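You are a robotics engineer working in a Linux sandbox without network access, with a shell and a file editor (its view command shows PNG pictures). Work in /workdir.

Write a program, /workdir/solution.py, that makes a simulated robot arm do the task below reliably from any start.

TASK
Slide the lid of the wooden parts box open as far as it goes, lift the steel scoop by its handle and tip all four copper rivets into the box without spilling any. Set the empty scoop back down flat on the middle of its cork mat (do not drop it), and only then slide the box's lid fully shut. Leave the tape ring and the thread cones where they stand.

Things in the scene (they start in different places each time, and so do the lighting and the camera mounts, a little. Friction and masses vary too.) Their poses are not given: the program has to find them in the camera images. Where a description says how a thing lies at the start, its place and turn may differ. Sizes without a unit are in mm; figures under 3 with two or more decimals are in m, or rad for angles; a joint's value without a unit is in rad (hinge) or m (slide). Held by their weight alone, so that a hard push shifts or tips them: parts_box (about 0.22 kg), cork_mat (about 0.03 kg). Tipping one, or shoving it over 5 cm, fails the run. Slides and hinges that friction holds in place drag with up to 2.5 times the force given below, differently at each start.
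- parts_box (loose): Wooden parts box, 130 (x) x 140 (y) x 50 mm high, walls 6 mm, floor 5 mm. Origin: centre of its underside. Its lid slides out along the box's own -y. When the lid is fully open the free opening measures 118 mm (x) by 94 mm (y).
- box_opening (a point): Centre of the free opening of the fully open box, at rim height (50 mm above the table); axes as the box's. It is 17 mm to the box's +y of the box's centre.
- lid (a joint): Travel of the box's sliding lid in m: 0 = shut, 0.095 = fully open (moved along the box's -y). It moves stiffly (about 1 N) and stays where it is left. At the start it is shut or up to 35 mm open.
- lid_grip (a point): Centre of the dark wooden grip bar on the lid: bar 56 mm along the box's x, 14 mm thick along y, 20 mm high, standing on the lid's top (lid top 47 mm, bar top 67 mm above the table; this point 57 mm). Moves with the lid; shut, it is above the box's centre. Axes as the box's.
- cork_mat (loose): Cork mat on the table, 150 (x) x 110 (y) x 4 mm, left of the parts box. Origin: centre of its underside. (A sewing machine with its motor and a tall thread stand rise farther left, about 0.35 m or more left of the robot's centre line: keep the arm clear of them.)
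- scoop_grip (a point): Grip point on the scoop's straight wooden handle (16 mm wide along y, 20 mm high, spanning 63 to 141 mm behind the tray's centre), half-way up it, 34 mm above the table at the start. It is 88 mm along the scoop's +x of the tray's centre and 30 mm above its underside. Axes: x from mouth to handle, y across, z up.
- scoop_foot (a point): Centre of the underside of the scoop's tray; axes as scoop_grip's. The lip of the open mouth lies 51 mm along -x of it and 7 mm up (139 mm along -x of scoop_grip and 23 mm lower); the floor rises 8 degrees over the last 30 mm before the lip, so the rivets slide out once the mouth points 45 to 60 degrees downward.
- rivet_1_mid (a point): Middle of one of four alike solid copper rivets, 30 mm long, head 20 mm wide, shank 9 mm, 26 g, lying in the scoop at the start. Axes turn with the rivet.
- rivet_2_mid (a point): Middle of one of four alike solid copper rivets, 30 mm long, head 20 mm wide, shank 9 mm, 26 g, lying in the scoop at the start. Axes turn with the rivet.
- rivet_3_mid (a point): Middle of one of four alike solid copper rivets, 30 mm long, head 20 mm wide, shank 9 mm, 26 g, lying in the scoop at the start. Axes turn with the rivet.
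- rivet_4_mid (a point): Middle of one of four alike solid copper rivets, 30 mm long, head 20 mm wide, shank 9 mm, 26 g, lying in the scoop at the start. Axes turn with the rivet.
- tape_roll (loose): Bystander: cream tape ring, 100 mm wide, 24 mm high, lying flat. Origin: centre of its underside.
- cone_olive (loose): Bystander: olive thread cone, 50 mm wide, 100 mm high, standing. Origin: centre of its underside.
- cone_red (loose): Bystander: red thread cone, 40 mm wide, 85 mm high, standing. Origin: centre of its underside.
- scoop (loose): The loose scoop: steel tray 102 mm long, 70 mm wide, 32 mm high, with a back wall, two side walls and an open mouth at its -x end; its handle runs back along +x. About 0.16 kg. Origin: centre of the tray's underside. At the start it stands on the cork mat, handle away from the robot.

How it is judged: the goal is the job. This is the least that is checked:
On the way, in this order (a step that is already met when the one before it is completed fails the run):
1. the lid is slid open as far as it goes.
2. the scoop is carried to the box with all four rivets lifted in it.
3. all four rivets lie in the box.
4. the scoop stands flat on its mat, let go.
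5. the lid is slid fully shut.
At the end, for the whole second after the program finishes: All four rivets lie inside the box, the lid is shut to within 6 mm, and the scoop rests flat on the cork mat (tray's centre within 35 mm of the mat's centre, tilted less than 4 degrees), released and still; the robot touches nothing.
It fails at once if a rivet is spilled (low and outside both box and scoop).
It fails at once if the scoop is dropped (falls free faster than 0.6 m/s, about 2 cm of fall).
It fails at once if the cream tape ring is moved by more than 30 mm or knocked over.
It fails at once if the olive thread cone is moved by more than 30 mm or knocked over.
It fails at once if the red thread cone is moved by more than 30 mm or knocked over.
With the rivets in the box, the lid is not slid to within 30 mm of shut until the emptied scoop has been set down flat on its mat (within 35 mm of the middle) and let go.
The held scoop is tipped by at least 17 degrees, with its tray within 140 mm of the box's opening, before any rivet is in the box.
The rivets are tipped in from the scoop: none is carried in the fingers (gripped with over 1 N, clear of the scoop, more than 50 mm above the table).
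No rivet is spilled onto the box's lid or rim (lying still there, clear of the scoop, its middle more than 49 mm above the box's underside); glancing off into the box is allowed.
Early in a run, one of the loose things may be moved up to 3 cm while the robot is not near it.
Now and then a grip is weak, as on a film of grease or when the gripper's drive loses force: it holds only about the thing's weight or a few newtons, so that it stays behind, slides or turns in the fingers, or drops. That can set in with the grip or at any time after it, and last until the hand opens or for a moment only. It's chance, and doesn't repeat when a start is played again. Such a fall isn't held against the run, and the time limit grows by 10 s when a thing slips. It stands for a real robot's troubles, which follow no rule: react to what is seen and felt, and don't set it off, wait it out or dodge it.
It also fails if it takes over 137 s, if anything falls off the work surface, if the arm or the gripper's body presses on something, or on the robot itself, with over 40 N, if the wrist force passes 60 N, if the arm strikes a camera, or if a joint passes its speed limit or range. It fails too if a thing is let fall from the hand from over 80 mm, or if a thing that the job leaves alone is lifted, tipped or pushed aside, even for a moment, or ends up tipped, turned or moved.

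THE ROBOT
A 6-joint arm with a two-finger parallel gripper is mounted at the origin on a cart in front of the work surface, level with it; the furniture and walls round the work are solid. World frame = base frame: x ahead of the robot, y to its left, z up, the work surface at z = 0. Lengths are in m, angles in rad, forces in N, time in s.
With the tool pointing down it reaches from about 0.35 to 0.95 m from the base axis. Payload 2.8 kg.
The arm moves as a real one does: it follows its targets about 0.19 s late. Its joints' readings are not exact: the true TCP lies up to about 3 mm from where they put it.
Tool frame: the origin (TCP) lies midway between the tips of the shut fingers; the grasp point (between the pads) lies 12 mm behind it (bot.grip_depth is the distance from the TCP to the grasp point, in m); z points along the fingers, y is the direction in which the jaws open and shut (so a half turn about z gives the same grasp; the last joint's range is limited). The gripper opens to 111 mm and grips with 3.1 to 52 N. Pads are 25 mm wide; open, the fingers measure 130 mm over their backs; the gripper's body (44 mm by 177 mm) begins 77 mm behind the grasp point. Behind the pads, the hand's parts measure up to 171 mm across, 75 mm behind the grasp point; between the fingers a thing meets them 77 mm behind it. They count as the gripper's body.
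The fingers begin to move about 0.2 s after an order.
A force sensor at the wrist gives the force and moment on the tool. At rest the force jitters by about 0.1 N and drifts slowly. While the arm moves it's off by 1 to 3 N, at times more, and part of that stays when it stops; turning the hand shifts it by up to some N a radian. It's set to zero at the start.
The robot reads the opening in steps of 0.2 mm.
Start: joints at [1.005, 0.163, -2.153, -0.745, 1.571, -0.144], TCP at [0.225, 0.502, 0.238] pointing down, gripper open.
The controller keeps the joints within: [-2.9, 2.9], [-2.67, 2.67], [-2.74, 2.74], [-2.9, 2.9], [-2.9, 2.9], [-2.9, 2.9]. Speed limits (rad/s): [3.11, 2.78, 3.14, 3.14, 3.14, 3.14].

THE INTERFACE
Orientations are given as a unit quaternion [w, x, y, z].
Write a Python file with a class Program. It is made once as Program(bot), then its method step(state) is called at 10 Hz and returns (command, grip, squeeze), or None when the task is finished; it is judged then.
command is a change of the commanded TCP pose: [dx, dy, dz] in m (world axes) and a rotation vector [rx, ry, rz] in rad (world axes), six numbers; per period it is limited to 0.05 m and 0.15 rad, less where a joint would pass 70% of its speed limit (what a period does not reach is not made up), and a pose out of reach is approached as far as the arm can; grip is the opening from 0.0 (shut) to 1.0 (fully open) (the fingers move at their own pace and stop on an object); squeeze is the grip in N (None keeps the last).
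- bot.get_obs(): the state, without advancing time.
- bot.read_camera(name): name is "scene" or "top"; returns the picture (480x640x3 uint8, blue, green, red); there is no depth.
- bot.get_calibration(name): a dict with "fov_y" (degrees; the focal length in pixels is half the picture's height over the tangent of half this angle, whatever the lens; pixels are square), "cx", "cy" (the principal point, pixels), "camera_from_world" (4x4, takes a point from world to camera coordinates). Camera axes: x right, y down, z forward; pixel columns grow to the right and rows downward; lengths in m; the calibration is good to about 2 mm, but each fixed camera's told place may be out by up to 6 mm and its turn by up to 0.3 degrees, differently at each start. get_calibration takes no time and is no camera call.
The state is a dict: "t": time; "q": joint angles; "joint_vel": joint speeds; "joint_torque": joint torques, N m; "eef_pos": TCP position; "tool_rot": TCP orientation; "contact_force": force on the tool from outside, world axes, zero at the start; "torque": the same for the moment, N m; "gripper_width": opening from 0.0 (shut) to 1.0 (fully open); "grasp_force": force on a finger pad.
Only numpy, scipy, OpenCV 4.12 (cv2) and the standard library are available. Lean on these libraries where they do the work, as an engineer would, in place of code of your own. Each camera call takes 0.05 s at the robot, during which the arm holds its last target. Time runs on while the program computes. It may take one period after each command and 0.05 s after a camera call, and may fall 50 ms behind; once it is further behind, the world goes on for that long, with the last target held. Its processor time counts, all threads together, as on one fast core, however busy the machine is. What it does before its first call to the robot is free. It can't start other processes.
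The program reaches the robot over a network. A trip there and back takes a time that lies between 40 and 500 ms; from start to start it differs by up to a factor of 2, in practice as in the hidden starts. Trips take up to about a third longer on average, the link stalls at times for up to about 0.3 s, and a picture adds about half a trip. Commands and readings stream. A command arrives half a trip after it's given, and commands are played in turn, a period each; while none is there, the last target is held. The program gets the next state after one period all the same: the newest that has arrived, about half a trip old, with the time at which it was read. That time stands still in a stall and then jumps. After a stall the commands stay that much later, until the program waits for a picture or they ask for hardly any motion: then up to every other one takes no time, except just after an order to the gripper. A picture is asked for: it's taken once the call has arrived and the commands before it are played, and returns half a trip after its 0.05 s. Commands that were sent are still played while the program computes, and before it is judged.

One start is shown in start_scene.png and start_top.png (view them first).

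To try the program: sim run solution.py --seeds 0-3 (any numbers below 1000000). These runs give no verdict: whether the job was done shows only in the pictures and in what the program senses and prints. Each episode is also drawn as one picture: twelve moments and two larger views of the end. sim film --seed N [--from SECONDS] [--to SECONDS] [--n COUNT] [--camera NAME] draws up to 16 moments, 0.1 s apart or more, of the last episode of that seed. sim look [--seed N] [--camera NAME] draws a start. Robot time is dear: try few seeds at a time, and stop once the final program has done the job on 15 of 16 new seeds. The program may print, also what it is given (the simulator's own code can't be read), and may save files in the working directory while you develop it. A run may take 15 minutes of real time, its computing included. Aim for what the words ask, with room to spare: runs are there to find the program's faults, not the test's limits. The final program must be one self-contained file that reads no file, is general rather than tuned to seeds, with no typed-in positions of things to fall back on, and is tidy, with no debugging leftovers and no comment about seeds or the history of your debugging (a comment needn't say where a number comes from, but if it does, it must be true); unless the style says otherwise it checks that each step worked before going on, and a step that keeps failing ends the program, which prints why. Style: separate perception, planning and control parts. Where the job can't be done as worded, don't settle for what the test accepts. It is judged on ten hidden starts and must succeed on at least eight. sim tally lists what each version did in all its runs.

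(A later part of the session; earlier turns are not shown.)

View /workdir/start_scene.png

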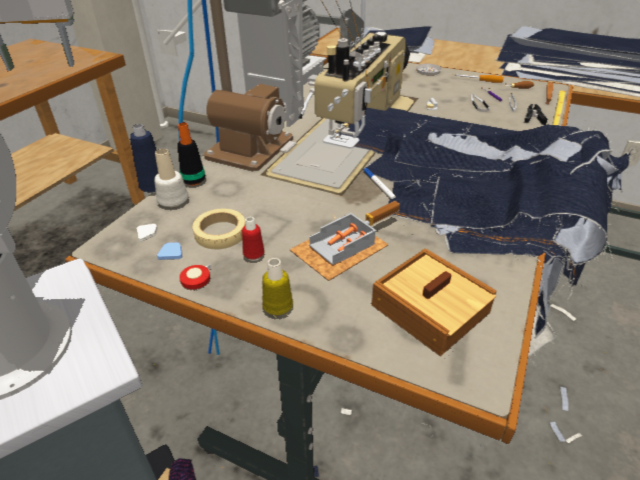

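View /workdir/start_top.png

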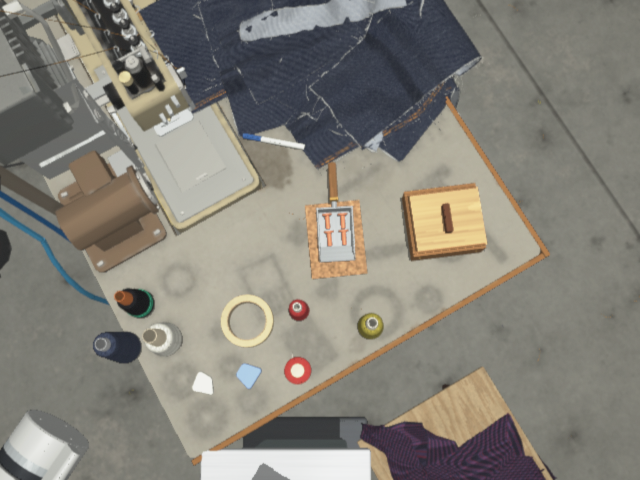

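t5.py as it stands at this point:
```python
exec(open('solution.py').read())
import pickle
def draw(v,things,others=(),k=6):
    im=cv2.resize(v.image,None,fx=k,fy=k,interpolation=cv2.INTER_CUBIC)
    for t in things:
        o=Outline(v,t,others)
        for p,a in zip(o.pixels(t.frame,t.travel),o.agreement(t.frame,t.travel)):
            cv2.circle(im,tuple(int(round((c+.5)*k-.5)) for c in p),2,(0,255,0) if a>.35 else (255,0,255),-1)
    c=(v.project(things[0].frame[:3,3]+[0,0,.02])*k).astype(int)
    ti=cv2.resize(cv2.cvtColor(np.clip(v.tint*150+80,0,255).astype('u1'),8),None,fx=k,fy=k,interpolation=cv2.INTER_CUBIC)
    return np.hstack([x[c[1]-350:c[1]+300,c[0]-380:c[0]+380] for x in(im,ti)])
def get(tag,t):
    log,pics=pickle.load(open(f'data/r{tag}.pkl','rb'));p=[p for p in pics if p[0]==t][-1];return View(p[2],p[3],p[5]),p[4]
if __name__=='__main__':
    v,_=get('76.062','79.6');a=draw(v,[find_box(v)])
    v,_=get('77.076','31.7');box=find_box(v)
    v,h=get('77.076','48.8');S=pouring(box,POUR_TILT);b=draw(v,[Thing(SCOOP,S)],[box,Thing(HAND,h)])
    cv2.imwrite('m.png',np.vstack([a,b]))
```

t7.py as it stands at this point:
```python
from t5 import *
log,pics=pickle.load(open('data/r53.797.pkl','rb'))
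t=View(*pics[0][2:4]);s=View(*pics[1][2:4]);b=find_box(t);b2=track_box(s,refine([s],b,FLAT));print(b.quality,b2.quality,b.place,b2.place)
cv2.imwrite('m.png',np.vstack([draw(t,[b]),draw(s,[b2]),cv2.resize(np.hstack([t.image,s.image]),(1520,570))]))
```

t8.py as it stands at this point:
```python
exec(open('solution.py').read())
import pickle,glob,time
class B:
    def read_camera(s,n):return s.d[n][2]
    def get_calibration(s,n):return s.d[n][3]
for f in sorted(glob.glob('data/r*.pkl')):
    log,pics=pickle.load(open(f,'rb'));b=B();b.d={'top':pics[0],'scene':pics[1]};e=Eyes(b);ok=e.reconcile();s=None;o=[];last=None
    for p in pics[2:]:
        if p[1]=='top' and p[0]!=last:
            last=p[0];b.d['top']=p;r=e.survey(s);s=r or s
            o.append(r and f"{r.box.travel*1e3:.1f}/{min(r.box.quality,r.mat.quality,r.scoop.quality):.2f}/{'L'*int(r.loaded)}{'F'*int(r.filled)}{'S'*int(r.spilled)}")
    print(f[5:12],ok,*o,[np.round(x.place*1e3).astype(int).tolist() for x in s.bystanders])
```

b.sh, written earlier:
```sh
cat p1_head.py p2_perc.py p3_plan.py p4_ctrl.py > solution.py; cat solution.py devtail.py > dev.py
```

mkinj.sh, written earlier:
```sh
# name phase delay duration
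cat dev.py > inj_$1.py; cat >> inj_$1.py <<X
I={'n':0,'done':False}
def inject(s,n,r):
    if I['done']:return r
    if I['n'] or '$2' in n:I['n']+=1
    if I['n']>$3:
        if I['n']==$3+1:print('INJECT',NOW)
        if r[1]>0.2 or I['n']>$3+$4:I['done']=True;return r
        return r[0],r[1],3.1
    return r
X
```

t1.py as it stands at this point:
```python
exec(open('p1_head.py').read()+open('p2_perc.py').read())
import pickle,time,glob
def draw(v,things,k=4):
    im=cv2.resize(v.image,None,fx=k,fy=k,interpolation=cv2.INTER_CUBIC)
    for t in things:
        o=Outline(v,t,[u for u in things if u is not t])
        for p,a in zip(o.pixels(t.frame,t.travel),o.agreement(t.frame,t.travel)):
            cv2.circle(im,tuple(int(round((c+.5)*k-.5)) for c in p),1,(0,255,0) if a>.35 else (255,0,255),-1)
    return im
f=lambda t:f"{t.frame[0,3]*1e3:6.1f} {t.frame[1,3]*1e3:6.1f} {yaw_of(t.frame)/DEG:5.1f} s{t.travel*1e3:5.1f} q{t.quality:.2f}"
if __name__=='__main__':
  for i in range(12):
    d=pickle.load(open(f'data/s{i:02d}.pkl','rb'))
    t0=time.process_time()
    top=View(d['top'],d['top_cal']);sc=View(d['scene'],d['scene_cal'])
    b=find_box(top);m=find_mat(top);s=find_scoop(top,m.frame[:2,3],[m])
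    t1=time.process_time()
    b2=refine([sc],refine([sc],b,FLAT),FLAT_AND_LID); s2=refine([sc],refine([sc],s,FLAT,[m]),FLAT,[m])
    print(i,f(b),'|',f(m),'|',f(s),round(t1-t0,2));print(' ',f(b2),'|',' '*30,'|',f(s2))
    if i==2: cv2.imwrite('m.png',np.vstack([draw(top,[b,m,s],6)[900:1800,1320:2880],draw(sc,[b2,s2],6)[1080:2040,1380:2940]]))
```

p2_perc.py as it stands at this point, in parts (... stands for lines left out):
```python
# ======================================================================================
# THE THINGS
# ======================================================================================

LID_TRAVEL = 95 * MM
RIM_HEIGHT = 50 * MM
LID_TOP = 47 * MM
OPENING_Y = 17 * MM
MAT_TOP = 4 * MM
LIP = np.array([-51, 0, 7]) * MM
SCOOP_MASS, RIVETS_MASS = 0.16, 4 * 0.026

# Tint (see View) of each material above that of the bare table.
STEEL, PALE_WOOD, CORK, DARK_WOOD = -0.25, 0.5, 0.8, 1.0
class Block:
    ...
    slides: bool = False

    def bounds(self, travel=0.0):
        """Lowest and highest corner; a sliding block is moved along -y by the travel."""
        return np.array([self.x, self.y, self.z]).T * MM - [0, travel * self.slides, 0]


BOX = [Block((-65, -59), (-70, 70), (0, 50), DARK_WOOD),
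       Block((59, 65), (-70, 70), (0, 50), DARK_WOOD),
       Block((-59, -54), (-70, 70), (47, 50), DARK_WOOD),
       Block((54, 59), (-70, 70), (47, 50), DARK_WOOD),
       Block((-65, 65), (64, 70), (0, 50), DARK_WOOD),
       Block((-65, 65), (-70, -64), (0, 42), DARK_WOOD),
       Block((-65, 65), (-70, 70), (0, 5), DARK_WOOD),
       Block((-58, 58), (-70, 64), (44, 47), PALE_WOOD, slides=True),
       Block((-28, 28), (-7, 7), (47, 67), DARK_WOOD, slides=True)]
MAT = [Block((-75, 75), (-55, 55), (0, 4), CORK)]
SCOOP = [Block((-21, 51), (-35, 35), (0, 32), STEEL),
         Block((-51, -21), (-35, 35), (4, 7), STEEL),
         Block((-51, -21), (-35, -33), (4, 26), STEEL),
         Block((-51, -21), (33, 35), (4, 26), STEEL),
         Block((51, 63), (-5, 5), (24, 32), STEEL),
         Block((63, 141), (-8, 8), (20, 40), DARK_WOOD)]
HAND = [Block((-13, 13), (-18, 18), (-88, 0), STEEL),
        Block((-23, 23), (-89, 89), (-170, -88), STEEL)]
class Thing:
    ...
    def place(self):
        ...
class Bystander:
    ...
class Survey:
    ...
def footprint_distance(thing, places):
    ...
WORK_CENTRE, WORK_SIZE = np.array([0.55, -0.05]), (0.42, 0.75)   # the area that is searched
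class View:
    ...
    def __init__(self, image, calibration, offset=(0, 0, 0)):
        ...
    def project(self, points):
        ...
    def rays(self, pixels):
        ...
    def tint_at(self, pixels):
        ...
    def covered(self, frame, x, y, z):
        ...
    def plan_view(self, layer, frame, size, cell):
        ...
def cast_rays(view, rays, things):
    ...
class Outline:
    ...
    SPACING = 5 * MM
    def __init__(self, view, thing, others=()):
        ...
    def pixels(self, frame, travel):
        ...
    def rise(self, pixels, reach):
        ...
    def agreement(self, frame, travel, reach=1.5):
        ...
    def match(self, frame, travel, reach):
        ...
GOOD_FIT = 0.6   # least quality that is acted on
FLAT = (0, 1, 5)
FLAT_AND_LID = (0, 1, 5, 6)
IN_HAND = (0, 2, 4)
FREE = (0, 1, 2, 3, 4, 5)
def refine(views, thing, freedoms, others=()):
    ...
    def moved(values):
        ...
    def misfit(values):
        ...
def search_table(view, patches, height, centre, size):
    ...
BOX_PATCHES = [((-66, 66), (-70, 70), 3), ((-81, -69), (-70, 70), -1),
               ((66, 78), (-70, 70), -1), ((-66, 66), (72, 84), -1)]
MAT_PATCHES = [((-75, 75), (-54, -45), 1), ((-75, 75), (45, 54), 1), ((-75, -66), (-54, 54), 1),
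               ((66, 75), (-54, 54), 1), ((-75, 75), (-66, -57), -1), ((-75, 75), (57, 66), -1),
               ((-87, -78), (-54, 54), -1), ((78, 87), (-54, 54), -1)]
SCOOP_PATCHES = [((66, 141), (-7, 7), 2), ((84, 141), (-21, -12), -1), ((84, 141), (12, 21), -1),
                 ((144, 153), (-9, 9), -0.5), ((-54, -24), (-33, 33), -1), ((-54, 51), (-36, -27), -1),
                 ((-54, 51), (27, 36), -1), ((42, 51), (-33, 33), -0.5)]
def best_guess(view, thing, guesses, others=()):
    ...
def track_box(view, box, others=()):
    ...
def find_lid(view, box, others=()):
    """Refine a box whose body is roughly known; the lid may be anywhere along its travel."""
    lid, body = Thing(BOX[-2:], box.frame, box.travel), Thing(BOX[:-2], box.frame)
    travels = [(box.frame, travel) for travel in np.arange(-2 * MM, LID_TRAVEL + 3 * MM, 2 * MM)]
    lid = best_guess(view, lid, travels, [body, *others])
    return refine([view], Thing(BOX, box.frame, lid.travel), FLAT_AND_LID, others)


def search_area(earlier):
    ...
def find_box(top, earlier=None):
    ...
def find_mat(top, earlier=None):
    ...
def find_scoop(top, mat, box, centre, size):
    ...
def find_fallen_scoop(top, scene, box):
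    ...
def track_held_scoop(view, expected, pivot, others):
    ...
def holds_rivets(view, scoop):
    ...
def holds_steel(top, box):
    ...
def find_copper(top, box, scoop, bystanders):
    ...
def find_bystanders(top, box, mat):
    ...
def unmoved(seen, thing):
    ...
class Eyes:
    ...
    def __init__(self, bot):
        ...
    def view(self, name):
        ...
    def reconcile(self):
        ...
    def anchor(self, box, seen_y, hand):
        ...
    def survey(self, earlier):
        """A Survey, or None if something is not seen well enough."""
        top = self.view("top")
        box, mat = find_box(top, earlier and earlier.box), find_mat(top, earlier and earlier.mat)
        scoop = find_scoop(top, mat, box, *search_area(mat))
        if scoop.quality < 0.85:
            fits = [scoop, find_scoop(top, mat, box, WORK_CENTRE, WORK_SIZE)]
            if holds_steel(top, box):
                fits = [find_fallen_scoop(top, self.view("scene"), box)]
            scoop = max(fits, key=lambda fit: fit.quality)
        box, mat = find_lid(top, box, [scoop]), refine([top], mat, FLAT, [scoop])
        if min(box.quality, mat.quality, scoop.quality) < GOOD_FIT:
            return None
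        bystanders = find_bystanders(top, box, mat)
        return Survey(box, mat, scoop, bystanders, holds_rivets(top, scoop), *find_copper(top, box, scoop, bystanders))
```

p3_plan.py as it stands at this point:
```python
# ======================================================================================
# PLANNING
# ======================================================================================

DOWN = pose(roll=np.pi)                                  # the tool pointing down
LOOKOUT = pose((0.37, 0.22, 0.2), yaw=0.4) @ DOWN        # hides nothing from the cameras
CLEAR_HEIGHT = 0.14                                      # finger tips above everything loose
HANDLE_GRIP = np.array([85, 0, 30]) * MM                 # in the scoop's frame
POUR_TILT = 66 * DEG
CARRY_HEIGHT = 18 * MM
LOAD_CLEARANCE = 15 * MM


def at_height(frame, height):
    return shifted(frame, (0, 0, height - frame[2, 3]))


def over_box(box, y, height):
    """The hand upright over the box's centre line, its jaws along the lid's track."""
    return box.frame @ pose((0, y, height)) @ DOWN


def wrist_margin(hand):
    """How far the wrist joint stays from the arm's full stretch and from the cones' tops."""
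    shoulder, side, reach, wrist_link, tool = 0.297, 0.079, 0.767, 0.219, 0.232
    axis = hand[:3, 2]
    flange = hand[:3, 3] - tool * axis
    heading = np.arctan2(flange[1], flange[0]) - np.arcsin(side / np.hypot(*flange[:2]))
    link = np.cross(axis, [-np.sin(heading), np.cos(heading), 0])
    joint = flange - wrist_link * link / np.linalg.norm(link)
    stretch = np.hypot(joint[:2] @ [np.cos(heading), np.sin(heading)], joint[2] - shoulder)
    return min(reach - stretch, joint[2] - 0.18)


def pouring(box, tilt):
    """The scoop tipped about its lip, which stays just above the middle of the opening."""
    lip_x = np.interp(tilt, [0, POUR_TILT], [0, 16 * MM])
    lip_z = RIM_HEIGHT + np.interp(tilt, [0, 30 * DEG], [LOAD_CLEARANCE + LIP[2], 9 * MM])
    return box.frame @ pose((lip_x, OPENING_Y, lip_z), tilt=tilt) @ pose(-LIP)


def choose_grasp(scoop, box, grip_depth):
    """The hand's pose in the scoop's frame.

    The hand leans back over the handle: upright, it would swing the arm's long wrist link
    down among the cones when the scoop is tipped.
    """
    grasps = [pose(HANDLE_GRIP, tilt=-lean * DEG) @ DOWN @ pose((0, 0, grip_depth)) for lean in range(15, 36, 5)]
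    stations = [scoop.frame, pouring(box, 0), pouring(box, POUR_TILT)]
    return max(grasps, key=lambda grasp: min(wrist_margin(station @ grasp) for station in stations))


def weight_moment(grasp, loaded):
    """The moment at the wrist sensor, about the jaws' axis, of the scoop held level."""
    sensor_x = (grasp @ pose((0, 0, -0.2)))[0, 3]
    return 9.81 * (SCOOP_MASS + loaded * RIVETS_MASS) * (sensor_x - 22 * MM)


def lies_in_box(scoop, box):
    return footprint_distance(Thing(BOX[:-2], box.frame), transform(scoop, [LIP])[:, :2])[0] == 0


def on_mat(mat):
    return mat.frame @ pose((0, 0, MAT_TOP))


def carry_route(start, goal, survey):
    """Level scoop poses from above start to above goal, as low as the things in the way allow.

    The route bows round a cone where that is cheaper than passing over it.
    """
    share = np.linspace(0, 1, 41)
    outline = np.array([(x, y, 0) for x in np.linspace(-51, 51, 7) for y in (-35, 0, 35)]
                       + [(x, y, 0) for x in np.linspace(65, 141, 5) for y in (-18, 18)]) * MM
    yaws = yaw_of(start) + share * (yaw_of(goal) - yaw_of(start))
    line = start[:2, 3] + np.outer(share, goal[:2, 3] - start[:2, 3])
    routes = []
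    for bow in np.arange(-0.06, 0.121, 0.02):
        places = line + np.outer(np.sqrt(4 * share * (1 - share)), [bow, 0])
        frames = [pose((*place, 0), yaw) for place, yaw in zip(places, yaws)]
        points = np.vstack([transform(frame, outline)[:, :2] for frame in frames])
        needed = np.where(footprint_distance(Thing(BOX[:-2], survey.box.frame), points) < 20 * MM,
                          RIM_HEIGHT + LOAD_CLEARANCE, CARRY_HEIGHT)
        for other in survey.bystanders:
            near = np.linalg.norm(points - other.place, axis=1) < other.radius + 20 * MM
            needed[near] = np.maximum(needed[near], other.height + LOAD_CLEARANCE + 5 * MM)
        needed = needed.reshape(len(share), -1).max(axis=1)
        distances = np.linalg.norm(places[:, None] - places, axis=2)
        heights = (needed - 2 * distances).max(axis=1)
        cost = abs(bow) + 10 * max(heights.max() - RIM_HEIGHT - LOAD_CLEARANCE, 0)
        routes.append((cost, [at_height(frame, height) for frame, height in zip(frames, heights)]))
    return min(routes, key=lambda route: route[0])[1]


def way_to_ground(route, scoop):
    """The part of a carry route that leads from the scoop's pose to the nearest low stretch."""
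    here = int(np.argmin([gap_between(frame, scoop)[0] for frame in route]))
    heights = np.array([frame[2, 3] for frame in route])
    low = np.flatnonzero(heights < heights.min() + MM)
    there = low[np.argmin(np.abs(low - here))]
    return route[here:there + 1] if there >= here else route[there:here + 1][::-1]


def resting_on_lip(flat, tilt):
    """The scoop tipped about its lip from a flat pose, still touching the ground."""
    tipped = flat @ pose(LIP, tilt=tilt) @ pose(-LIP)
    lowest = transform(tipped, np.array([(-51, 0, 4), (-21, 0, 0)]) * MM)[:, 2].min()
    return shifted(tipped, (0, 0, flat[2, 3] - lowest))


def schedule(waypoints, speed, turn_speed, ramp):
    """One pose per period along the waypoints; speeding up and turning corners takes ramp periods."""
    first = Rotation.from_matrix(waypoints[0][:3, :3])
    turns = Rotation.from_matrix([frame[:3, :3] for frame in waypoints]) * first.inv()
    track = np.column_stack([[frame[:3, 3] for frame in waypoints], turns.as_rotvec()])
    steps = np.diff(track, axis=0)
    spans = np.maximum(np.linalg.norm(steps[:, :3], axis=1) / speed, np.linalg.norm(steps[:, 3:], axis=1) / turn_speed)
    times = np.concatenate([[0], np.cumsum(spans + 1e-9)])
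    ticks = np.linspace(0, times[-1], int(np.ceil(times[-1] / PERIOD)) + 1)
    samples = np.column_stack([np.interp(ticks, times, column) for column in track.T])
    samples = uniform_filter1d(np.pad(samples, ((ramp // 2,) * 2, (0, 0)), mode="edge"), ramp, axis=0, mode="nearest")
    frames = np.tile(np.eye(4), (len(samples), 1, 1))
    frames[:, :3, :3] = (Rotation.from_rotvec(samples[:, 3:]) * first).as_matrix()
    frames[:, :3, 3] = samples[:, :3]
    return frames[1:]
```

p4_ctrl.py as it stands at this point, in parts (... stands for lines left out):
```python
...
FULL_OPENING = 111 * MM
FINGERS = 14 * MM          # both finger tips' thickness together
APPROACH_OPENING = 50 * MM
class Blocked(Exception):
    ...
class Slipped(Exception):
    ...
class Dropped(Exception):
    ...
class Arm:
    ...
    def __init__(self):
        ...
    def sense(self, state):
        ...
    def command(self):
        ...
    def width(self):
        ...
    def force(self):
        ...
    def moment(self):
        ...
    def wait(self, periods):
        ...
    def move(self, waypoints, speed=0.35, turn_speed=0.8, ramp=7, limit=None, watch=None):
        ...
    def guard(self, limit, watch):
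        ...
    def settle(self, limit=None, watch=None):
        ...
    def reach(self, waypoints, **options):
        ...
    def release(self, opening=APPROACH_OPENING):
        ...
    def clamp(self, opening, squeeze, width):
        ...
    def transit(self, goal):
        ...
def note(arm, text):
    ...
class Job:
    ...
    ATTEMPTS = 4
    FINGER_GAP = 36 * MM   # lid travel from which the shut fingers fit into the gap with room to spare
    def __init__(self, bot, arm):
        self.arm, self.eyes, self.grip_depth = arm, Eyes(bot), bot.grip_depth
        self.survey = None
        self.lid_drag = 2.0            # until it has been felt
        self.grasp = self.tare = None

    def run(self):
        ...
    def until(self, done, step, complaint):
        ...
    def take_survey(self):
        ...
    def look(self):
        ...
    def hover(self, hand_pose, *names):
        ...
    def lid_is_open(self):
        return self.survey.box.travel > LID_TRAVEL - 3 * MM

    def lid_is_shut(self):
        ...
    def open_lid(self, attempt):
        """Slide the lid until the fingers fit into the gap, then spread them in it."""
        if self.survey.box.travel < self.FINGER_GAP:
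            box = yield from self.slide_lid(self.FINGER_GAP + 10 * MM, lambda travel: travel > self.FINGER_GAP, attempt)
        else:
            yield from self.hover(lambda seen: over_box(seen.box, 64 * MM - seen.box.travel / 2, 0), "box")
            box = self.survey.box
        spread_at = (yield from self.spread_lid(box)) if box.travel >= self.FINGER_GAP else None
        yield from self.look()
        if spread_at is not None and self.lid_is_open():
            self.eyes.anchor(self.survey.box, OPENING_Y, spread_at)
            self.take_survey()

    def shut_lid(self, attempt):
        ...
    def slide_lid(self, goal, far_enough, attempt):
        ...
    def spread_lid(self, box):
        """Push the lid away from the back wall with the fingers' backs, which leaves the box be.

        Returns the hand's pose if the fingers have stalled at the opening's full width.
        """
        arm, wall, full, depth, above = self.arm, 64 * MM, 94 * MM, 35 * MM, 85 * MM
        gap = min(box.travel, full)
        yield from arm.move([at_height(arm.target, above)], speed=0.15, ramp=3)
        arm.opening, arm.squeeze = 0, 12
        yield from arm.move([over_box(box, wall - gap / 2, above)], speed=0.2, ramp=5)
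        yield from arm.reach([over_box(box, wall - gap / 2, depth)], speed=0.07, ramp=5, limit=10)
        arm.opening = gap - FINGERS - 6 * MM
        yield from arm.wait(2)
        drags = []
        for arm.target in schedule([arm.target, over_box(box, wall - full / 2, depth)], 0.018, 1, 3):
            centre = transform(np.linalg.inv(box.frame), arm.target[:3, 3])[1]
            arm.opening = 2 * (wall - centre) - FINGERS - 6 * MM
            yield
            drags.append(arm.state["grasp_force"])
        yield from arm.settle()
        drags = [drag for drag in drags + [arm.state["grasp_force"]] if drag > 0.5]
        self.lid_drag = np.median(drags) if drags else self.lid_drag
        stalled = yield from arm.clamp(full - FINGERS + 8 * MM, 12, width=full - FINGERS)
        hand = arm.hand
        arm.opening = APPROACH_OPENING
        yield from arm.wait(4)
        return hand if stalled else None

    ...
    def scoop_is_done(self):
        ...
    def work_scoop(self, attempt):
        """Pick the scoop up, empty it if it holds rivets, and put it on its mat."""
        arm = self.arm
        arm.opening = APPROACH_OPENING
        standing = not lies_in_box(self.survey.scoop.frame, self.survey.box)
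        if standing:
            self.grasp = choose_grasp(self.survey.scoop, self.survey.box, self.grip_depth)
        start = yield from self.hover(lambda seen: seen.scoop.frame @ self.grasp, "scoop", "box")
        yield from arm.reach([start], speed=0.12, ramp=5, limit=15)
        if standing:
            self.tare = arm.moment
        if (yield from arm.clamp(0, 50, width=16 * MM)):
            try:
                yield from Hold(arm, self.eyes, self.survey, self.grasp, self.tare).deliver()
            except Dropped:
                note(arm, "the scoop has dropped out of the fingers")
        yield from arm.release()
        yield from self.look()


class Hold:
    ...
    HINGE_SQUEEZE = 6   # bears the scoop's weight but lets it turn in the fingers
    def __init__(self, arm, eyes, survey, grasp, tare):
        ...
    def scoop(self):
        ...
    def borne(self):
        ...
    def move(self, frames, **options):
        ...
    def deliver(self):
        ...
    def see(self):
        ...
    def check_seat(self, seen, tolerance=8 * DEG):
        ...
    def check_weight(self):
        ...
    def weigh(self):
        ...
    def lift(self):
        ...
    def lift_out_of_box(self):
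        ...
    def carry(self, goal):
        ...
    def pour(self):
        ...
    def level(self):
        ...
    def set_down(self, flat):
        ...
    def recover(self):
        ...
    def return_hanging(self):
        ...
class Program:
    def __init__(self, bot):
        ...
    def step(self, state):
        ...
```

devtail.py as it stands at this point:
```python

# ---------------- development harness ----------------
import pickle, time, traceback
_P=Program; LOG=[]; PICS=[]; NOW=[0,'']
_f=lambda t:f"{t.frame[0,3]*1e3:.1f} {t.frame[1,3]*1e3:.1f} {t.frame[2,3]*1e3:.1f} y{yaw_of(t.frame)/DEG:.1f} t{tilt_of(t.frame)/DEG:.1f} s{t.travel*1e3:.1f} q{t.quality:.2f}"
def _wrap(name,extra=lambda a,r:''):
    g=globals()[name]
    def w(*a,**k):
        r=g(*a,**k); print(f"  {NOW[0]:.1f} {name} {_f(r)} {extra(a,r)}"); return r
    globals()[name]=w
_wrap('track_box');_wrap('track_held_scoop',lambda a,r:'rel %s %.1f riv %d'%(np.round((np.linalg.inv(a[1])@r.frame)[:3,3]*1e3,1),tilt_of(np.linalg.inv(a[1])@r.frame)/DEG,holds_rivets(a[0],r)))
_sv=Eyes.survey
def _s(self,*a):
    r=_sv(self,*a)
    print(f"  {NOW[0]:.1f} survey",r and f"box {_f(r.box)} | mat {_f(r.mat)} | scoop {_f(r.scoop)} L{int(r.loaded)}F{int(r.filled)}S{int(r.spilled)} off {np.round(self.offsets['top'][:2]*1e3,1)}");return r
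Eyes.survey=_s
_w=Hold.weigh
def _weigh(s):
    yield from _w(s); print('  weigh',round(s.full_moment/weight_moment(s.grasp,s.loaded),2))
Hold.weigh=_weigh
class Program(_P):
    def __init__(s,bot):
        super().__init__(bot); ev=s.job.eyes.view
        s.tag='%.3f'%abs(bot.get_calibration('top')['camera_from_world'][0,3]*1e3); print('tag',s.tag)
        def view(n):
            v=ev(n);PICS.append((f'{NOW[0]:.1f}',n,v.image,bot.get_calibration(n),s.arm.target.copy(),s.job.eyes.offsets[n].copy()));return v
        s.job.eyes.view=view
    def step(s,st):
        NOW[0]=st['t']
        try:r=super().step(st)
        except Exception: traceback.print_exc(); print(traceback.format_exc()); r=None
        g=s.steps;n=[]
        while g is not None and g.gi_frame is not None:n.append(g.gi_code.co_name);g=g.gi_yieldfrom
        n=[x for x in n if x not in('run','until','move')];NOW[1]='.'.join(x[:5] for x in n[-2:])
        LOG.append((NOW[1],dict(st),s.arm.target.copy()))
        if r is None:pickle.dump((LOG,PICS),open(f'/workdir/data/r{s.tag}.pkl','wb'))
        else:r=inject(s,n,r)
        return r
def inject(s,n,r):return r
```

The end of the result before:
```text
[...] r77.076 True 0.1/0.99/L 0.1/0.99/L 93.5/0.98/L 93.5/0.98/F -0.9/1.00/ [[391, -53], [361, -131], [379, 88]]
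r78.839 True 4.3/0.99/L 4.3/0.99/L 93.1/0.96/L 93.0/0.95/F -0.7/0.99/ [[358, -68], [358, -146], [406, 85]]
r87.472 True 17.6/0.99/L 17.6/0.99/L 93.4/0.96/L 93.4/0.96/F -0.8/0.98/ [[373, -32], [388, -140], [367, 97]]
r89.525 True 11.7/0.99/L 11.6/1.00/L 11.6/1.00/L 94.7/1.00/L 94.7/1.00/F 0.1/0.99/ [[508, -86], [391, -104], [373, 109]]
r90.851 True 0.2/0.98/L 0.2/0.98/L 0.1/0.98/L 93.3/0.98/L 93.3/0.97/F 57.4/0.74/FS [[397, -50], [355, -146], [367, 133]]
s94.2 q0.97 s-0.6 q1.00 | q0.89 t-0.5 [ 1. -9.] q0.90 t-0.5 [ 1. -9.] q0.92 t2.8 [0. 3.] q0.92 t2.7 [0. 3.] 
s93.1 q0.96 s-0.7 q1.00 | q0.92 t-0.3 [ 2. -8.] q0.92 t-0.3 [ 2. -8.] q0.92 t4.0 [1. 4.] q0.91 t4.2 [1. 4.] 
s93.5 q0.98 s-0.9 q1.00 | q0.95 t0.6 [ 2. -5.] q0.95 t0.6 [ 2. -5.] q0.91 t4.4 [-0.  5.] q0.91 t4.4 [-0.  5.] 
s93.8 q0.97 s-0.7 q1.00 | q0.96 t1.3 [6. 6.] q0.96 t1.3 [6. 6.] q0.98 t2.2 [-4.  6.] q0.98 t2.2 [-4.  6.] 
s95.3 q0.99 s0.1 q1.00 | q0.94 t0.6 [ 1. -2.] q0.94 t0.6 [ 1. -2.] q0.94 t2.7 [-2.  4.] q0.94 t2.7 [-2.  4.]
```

```bash
cd /workdir; cat > t7.py <<'E'
from t5 import *
log,pics=pickle.load(open('data/r90.851.pkl','rb'))
P=[p for p in pics if p[1]=='top'];b0=find_box(View(*P[-2][2:4]));t=View(*P[-1][2:4])
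for e in (None,b0):
    pl,y=search_table(t,BOX_PATCHES,RIM_HEIGHT,*search_area(e));body=refine([t],Thing(BOX[:-2],pose((*pl,0),y)),FLAT);b=find_box(t,e);print(pl,y/DEG,body.place,b.place,b.travel,b.quality,find_lid(t,b).travel)
log,pics=pickle.load(open('data/r45.477.pkl','rb'))
P=[p for p in pics if p[1]=='top']
cv2.imwrite('m.png',np.hstack([t.image,P[-1][2]]))
E
python3 t7.py
```

View /workdir/m.png

```text
[ 0.601 -0.299] 0.0 [ 0.60709561 -0.3073912 ] [ 0.60681868 -0.30721171] -0.0012056925963615027 1.0 0.057409479775926794
[ 0.60111739 -0.29806323] 0.0 [ 0.60709284 -0.30738936] [ 0.6068186 -0.3072117] -0.0012057743138793719 1.0 0.05740947804794196
```

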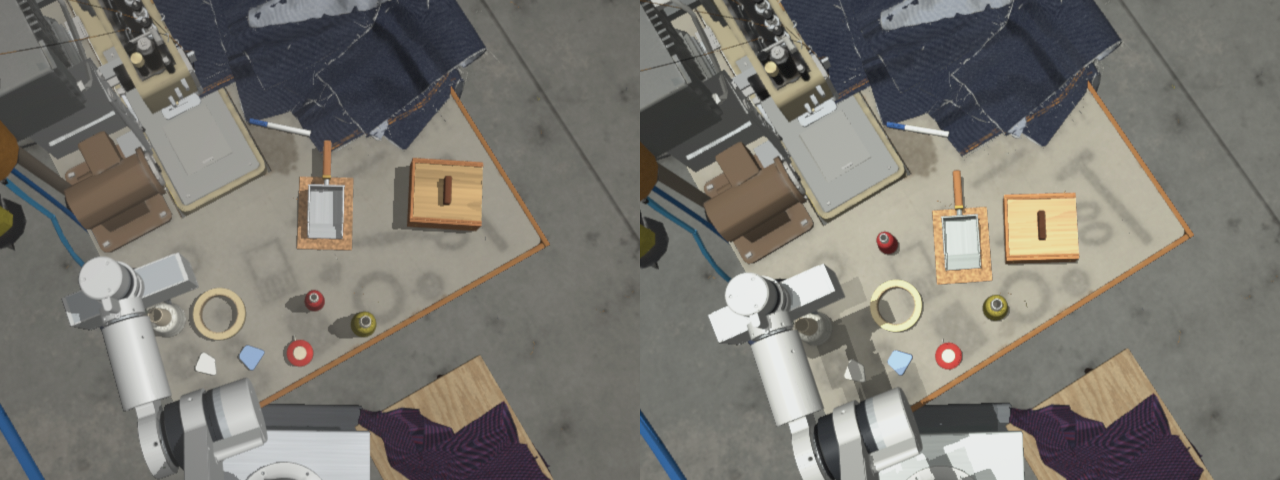

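```bash
cd /workdir; python3 - <<'E'
def rep(s,a,b):
    assert a in s,a
    return s.replace(a,b)
s=open('p2_perc.py').read()
s=rep(s,"lid, body = Thing(BOX[-2:], box.frame, box.travel), Thing(BOX[:-2], box.frame)","ajar = np.clip(box.travel, 20 * MM, LID_TRAVEL)   # so that both its ends belong to the outline\n    lid, body = Thing(LID, box.frame, ajar), Thing(BODY, box.frame)")
s=rep(s,"find_lid(top, box, [scoop]),","refine([top], box, FLAT_AND_LID, [scoop]),")
s=rep(s,'''BOX = [Block((-65, -59), (-70, 70), (0, 50), DARK_WOOD),
       Block((59, 65), (-70, 70), (0, 50), DARK_WOOD),
       Block((-59, -54), (-70, 70), (47, 50), DARK_WOOD),
       Block((54, 59), (-70, 70), (47, 50), DARK_WOOD),
       Block((-65, 65), (64, 70), (0, 50), DARK_WOOD),
       Block((-65, 65), (-70, -64), (0, 42), DARK_WOOD),
       Block((-65, 65), (-70, 70), (0, 5), DARK_WOOD),
       Block((-58, 58), (-70, 64), (44, 47), PALE_WOOD, slides=True),
       Block((-28, 28), (-7, 7), (47, 67), DARK_WOOD, slides=True)]
''','''BODY = [Block((-65, -59), (-70, 70), (0, 50), DARK_WOOD),
        Block((59, 65), (-70, 70), (0, 50), DARK_WOOD),
        Block((-59, -54), (-70, 70), (47, 50), DARK_WOOD),
        Block((54, 59), (-70, 70), (47, 50), DARK_WOOD),
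        Block((-65, 65), (64, 70), (0, 50), DARK_WOOD),
        Block((-65, 65), (-70, -64), (0, 42), DARK_WOOD),
        Block((-65, 65), (-70, 70), (0, 5), DARK_WOOD)]
LID = [Block((-58, 58), (-70, 64), (44, 47), PALE_WOOD, slides=True),
       Block((-28, 28), (-7, 7), (47, 67), DARK_WOOD, slides=True)]
BOX = BODY + LID
''').replace("BOX[:-2]","BODY").replace("LID_TOP = 47 * MM\n","")
open('p2_perc.py','w').write(s)
s=open('p3_plan.py').read().replace("BOX[:-2]","BODY")
s=rep(s,"def pouring(",'''def body_margin(hand, bystanders):
    """How far the underside of the gripper's body stays from the bystanders, beside or above them."""
    points = transform(hand, np.array(list(product((-22, 0, 22), range(-88, 89, 11), (-86,)))) * MM)
    return min(np.maximum(np.linalg.norm(points[:, :2] - other.place, axis=1) - other.radius,
                          points[:, 2] - other.height).min() for other in bystanders)


def pouring(''')
s=rep(s,"def choose_grasp(scoop, box, grip_depth):","def choose_grasp(survey, grip_depth):")
s=rep(s,'''    stations = [scoop.frame, pouring(box, 0), pouring(box, POUR_TILT)]
    return max(grasps, key=lambda grasp: min(wrist_margin(station @ grasp) for station in stations))
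''','''    stations = [survey.scoop.frame, on_mat(survey.mat), pouring(survey.box, 0), pouring(survey.box, POUR_TILT)]

    def margin(grasp):
        hands = [station @ grasp for station in stations]
        return min(min(wrist_margin(hand), 3 * body_margin(hand, survey.bystanders)) for hand in hands)

    return max(grasps, key=margin)
''')
open('p3_plan.py','w').write(s)
s=open('p4_ctrl.py').read().replace("BOX[:-2]","BODY")
s=rep(s,"choose_grasp(self.survey.scoop, self.survey.box, ","choose_grasp(self.survey, ")
s=rep(s,"        return self.survey.box.travel > LID_TRAVEL - 3 * MM","        return self.spread_at is not None and self.survey.box.travel > LID_TRAVEL - 5 * MM")
s=rep(s,'''        spread_at = (yield from self.spread_lid(box)) if box.travel >= self.FINGER_GAP else None
        yield from self.look()
        if spread_at is not None and self.lid_is_open():
            self.eyes.anchor(self.survey.box, OPENING_Y, spread_at)''','''        if box.travel >= self.FINGER_GAP:
            yield from self.spread_lid(box)
        yield from self.look()
        if self.lid_is_open():
            self.eyes.anchor(self.survey.box, OPENING_Y, self.spread_at)''')
s=rep(s,'''        """Push the lid away from the back wall with the fingers' backs, which leaves the box be.

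        Returns the hand's pose if the fingers have stalled at the opening's full width.
        """''','''        """Push the lid away from the back wall with the fingers' backs, which leaves the box be."""''')
s=rep(s,'''        hand = arm.hand
''','''        self.spread_at = arm.hand if stalled else None
''').replace("        return hand if stalled else None\n","")
s=rep(s,"        self.grasp = self.tare = None\n","        self.spread_at = None          # the hand's pose when the lid met its stop\n        self.grasp = self.tare = None\n")
open('p4_ctrl.py','w').write(s)
s=open('devtail.py').read()
s=rep(s,"        if r is None:pickle","        if r is None:print('drag',s.job.lid_drag,'lean',s.job.grasp is not None and round(np.arcsin(s.job.grasp[0,2])/DEG))\n        if r is None:pickle")
open('devtail.py','w').write(s)
E
sh b.sh; python3 t8.py | tail -1; sh mkinj.sh e pour 25 5; sed -i 's/return r\[0\],r\[1\],3.1/return r[0],0.17,r[2]/' inj_e.py
(sim run dev.py --seeds 100,102; sim run inj_e.py --seeds 6) > o.txt;  grep -vE "printed|drawn" o.txt | cut -c1-175
```

```text
r90.851 True 0.2/0.98/L 0.2/0.98/L 0.1/0.98/L 93.3/0.98/L 93.3/0.97/F -0.8/0.93/ [[397, -50], [355, -146], [367, 133]]
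seed 100: ran (129.12 s, 3.14 s of it while the program computed)
  peaks (forces smoothed over 0.04 s; joint_speed as a share of its limit): {'wrist_N': 32.02, 'joint_speed': 0.35}
    tag 53.797
      0.0 track_box 583.6 -257.2 0.0 y-5.9 t0.0 s30.6 q0.96 
      3.2 survey box 579.1 -262.0 0.0 y-5.4 t0.0 s29.6 q1.00 | mat 527.6 -11.5 0.0 y8.5 t0.0 s0.0 q0.99 | scoop 520.3 -14.3 4.0 y7.8 t0.0 s0.0 q0.98 L1F0S0 off [4.5 4.8]
      6.1 s: something seems to have been moved
      8.9 survey box 589.5 -243.0 0.0 y-5.4 t0.0 s29.9 q1.00 | mat 527.6 -11.5 0.0 y8.5 t0.0 s0.0 q0.99 | scoop 520.3 -14.3 4.0 y7.8 t0.0 s0.0 q0.98 L1F0S0 off [4.5 4.8]
      15.1 track_box 589.4 -244.3 0.0 y-5.7 t0.0 s30.5 q0.91 
      17.2 track_box 589.0 -242.4 0.0 y-5.8 t0.0 s45.3 q0.93 
      27.1 survey box 588.3 -241.5 0.0 y-5.7 t0.0 s94.1 q1.00 | mat 527.9 -9.1 0.0 y8.5 t0.0 s0.0 q0.99 | scoop 520.6 -11.9 4.0 y7.8 t0.0 s0.0 q0.98 L1F0S0 off [4.7 7.2]
      27.1 survey box 588.2 -242.0 0.0 y-5.7 t0.0 s94.1 q1.00 | mat 527.8 -9.6 0.0 y8.5 t0.0 s0.0 q0.99 | scoop 520.5 -12.5 4.0 y7.8 t0.0 s0.0 q0.98 L1F0S0 off [4.7 6.7]
      weigh 1.15
      35.2 track_held_scoop 520.4 -12.5 18.8 y7.8 t1.3 s0.0 q0.96 rel [-0.1  0.   0.8] 1.3 riv 1
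      43.1 track_held_scoop 638.8 -230.0 102.4 y-5.7 t65.7 s0.0 q0.90 rel [ 2.1  0.  -5.7] -0.3 riv 0
      weigh 1.16
      47.2 track_held_scoop 642.0 -230.3 64.6 y-5.7 t2.3 s0.0 q0.96 rel [ 1.4  0.  -0.4] 2.3 riv 0
      55.6 survey box 588.2 -242.0 0.0 y-5.7 t0.0 s94.1 q1.00 | mat 527.8 -9.6 0.0 y8.5 t0.0 s0.0 q1.00 | scoop 528.4 -9.8 4.0 y8.8 t0.0 s0.0 q0.99 L0F1S0 off [4.7 6.7]
      61.9 track_box 588.2 -242.0 0.0 y-6.0 t0.0 s94.9 q0.94 
      64.4 track_box 587.8 -240.3 0.0 y-6.6 t0.0 s73.7 q0.90 
      66.9 track_box 588.7 -240.1 0.0 y-6.2 t0.0 s47.8 q0.89 
      69.4 track_box 589.0 -239.5 0.0 y-5.9 t0.0 s21.6 q0.90 
      71.8 track_box 589.6 -237.5 0.0 y-6.5 t0.0 s93.2 q0.65 
      74.3 track_box 591.6 -209.1 0.0 y-6.5 t0.0 s32.7 q0.78 
     74.3 s: the box has moved with its lid; drawing it back
      79.2 survey box 592.7 -224.9 0.0 y-5.5 t0.0 s5.8 q1.00 | mat 528.0 -8.5 0.0 y8.5 t0.0 s0.0 q1.00 | scoop 528.5 -8.7 4.0 y8.8 t0.0 s0.0 q0.99 L0F0S0 off [4.8 7.8]
     79.2 s: not yet: the lid does not shut
      85.4 track_box 592.9 -223.0 0.0 y-5.4 t0.0 s7.0 q0.94 
      87.4 track_box 593.2 -223.2 0.0 y-5.6 t0.0 s4.3 q0.92 
      89.1 track_box 594.7 -221.2 0.0 y-6.2 t0.0 s94.2 q0.66 
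      91.6 track_box 597.5 -192.5 0.0 y-6.1 t0.0 s32.5 q0.75 
     91.6 s: the box has moved with its lid; drawing it back
      96.3 survey box 595.2 -201.1 0.0 y-5.3 t0.0 s12.4 q1.00 | mat 527.9 -8.8 0.0 y8.5 t0.0 s0.0 q1.00 | scoop 528.4 -9.0 4.0 y8.8 t0.0 s0.0 q0.99 L0F0S0 off [4.8 7.5]
     96.3 s: not yet: the lid does not shut
      102.2 track_box 595.6 -199.5 0.0 y-5.4 t0.0 s13.5 q0.93 
      104.3 track_box 595.9 -199.3 0.0 y-5.5 t0.0 s3.9 q0.91 
      106.2 track_box 597.4 -197.0 0.0 y-6.1 t0.0 s95.6 q0.66 
      108.6 track_box 600.6 -168.7 0.0 y-5.8 t0.0 s32.2 q0.75 
    108.6 s: the box has moved with its lid; drawing it back
      113.3 survey box 596.6 -170.0 0.0 y-4.9 t0.0 s18.6 q1.00 | mat 527.9 -8.8 0.0 y8.5 t0.0 s0.0 q1.00 | scoop 528.4 -9.0 4.0 y8.8 t0.0 s0.0 q0.99 L0F0S0 off [4.8 7.5]
    113.3 s: not yet: the lid does not shut
      119.3 track_box 596.9 -168.1 0.0 y-5.1 t0.0 s19.8 q0.92 
      121.6 track_box 597.7 -168.0 0.0 y-5.4 t0.0 s4.5 q0.89 
      123.5 track_box 598.9 -164.0 0.0 y-5.4 t0.0 s1.0 q0.89 
      126.9 survey box 598.4 -164.7 0.0 y-4.9 t0.0 s-0.1 q1.00 | mat 527.9 -9.1 0.0 y8.5 t0.0 s0.0 q1.00 | scoop 528.4 -9.3 4.0 y8.8 t0.0 s0.0 q0.99 L0F0S0 off [4.7 7.2]
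    126.9 s: done
    drag 1.6119153102772543 lean -30
seed 102: ran (100.15 s, 1.93 s of it while the program computed)
  peaks (forces smoothed over 0.04 s; joint_speed as a share of its limit): {'wrist_N': 26.2, 'joint_speed': 0.34}
    tag 48.155
      0.0 track_box 485.9 -250.3 0.0 y13.9 t0.0 s28.8 q1.00 
      3.9 survey box 466.8 -251.9 0.0 y13.8 t0.0 s28.3 q0.94 | mat 514.9 20.3 0.0 y-4.2 t0.0 s0.0 q1.00 | scoop 515.9 28.0 4.0 y-5.0 t0.0 s0.0 q0.99 L1F0S0 off [-4.  -1.8]
      10.9 track_box 466.8 -250.0 0.0 y13.8 t0.0 s28.6 q0.96 
      13.3 track_box 467.0 -253.3 0.0 y13.8 t0.0 s43.5 q0.95 
      24.7 survey box 465.5 -253.2 0.0 y14.0 t0.0 s94.1 q0.93 | mat 515.1 19.3 0.0 y-4.2 t0.0 s0.0 q1.00 | scoop 516.2 26.9 4.0 y-5.0 t0.0 s0.0 q0.99 L1F0S0 off [-3.8 -2.9]
      24.7 survey box 465.5 -253.3 0.0 y14.0 t0.0 s94.1 q0.93 | mat 515.2 19.1 0.0 y-4.2 t0.0 s0.0 q1.00 | scoop 516.2 26.7 4.0 y-5.0 t0.0 s0.0 q0.99 L1F0S0 off [-3.7 -3.1]
      weigh 1.14
      34.3 track_held_scoop 514.9 26.8 20.7 y-5.0 t1.8 s0.0 q0.93 rel [-1.3 -0.   2.7] 1.8 riv 1
      42.6 track_held_scoop 510.7 -224.5 100.3 y14.0 t66.7 s0.0 q0.98 rel [ 0.9  0.  -8. ] 0.7 riv 0
      weigh 1.19
      47.0 track_held_scoop 512.1 -224.2 63.9 y14.0 t2.9 s0.0 q0.98 rel [ 1.2  0.  -1.1] 2.9 riv 0
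      56.1 survey box 465.0 -253.5 0.0 y14.2 t0.0 s94.1 q0.93 | mat 515.2 19.1 0.0 y-4.2 t0.0 s0.0 q1.00 | scoop 515.9 23.0 4.0 y-3.9 t0.0 s0.0 q0.99 L0F1S0 off [-3.7 -3.1]
      63.3 track_box 465.0 -252.9 0.0 y14.1 t0.0 s95.0 q0.93 
      66.0 track_box 460.2 -223.5 0.0 y8.7 t0.0 s100.4 q0.71 
     66.0 s: the box has moved with its lid; drawing it back
      71.5 survey box 463.9 -260.4 0.0 y14.5 t0.0 s88.7 q0.95 | mat 515.0 19.7 0.0 y-4.2 t0.0 s0.0 q1.00 | scoop 515.8 23.6 4.0 y-3.8 t0.0 s0.0 q0.99 L0F1S0 off [-3.9 -2.5]
     71.5 s: not yet: the lid does not shut
      78.8 track_box 463.4 -259.6 0.0 y14.4 t0.0 s89.3 q0.90 
      81.5 track_box 460.1 -257.1 0.0 y14.0 t0.0 s70.4 q0.86 
      84.2 track_box 460.0 -257.0 0.0 y14.0 t0.0 s44.5 q0.85 
      87.0 track_box 459.9 -256.8 0.0 y13.9 t0.0 s16.7 q0.79 
      89.5 track_box 459.4 -254.8 0.0 y13.7 t0.0 s80.9 q0.56 
      92.3 track_box 453.1 -228.0 0.0 y14.0 t0.0 s83.3 q0.62 
     92.3 s: the box has moved with its lid; drawing it back
      97.5 survey box 460.9 -248.5 0.0 y14.7 t0.0 s-0.4 q0.95 | mat 515.0 19.7 0.0 y-4.2 t0.0 s0.0 q1.00 | scoop 515.8 23.6 4.0 y-3.9 t0.0 s0.0 q0.99 L0F0S0 off [-3.9 -2.5]
     97.5 s: done
    drag 2.816984157107072 lean -35
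2 run
seed 6: ran (57.64 s, 1.91 s of it while the program computed)
  peaks (forces smoothed over 0.04 s; joint_speed as a share of its limit): {'wrist_N': 19.45, 'joint_speed': 0.36}
    tag 104.859
      0.0 track_box 587.4 -298.0 0.0 y-8.6 t0.0 s30.5 q1.00 
      3.9 survey box 585.9 -301.6 0.0 y-8.7 t0.0 s28.8 q0.98 | mat 521.7 -15.7 0.0 y-7.2 t0.0 s0.0 q1.00 | scoop 514.8 -16.2 4.0 y-5.2 t0.0 s0.0 q0.98 L1F0S0 off [1.6 3.6]
      7.2 s: something seems to have been moved
      10.2 survey box 609.5 -304.1 0.0 y-8.7 t0.0 s28.9 q0.99 | mat 521.8 -15.7 0.0 y-7.2 t0.0 s0.0 q1.00 | scoop 514.8 -16.2 4.0 y-5.2 t0.0 s0.0 q0.98 L1F0S0 off [1.6 3.6]
      17.4 track_box 610.3 -299.4 0.0 y-8.3 t0.0 s30.3 q0.99 
      19.7 track_box 609.4 -302.7 0.0 y-8.6 t0.0 s45.4 q1.00 
      30.9 survey box 609.0 -301.5 0.0 y-8.5 t0.0 s94.1 q0.97 | mat 521.3 -18.5 0.0 y-7.2 t0.0 s0.0 q1.00 | scoop 514.4 -19.0 4.0 y-5.2 t0.0 s0.0 q0.98 L1F0S0 off [1.2 0.8]
      30.9 survey box 608.9 -302.3 0.0 y-8.5 t0.0 s94.1 q0.97 | mat 521.2 -19.4 0.0 y-7.2 t0.0 s0.0 q1.00 | scoop 514.3 -19.9 4.0 y-5.2 t0.0 s0.0 q0.98 L1F0S0 off [ 1.  -0.1]
      weigh 1.11
      40.3 track_held_scoop 513.2 -19.8 18.7 y-5.2 t1.8 s0.0 q0.94 rel [-1.1  0.   0.7] 1.8 riv 1
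    INJECT [47.2583, 'deliv.pour']
     49.0 s: the scoop has dropped out of the fingers
      52.4 survey None
      52.4 survey None
      52.4 survey None
      52.4 survey None
     52.4 s: stopped: the box, the mat or the scoop cannot be found
    drag 1.5117924247311265 lean -25
1 run
```

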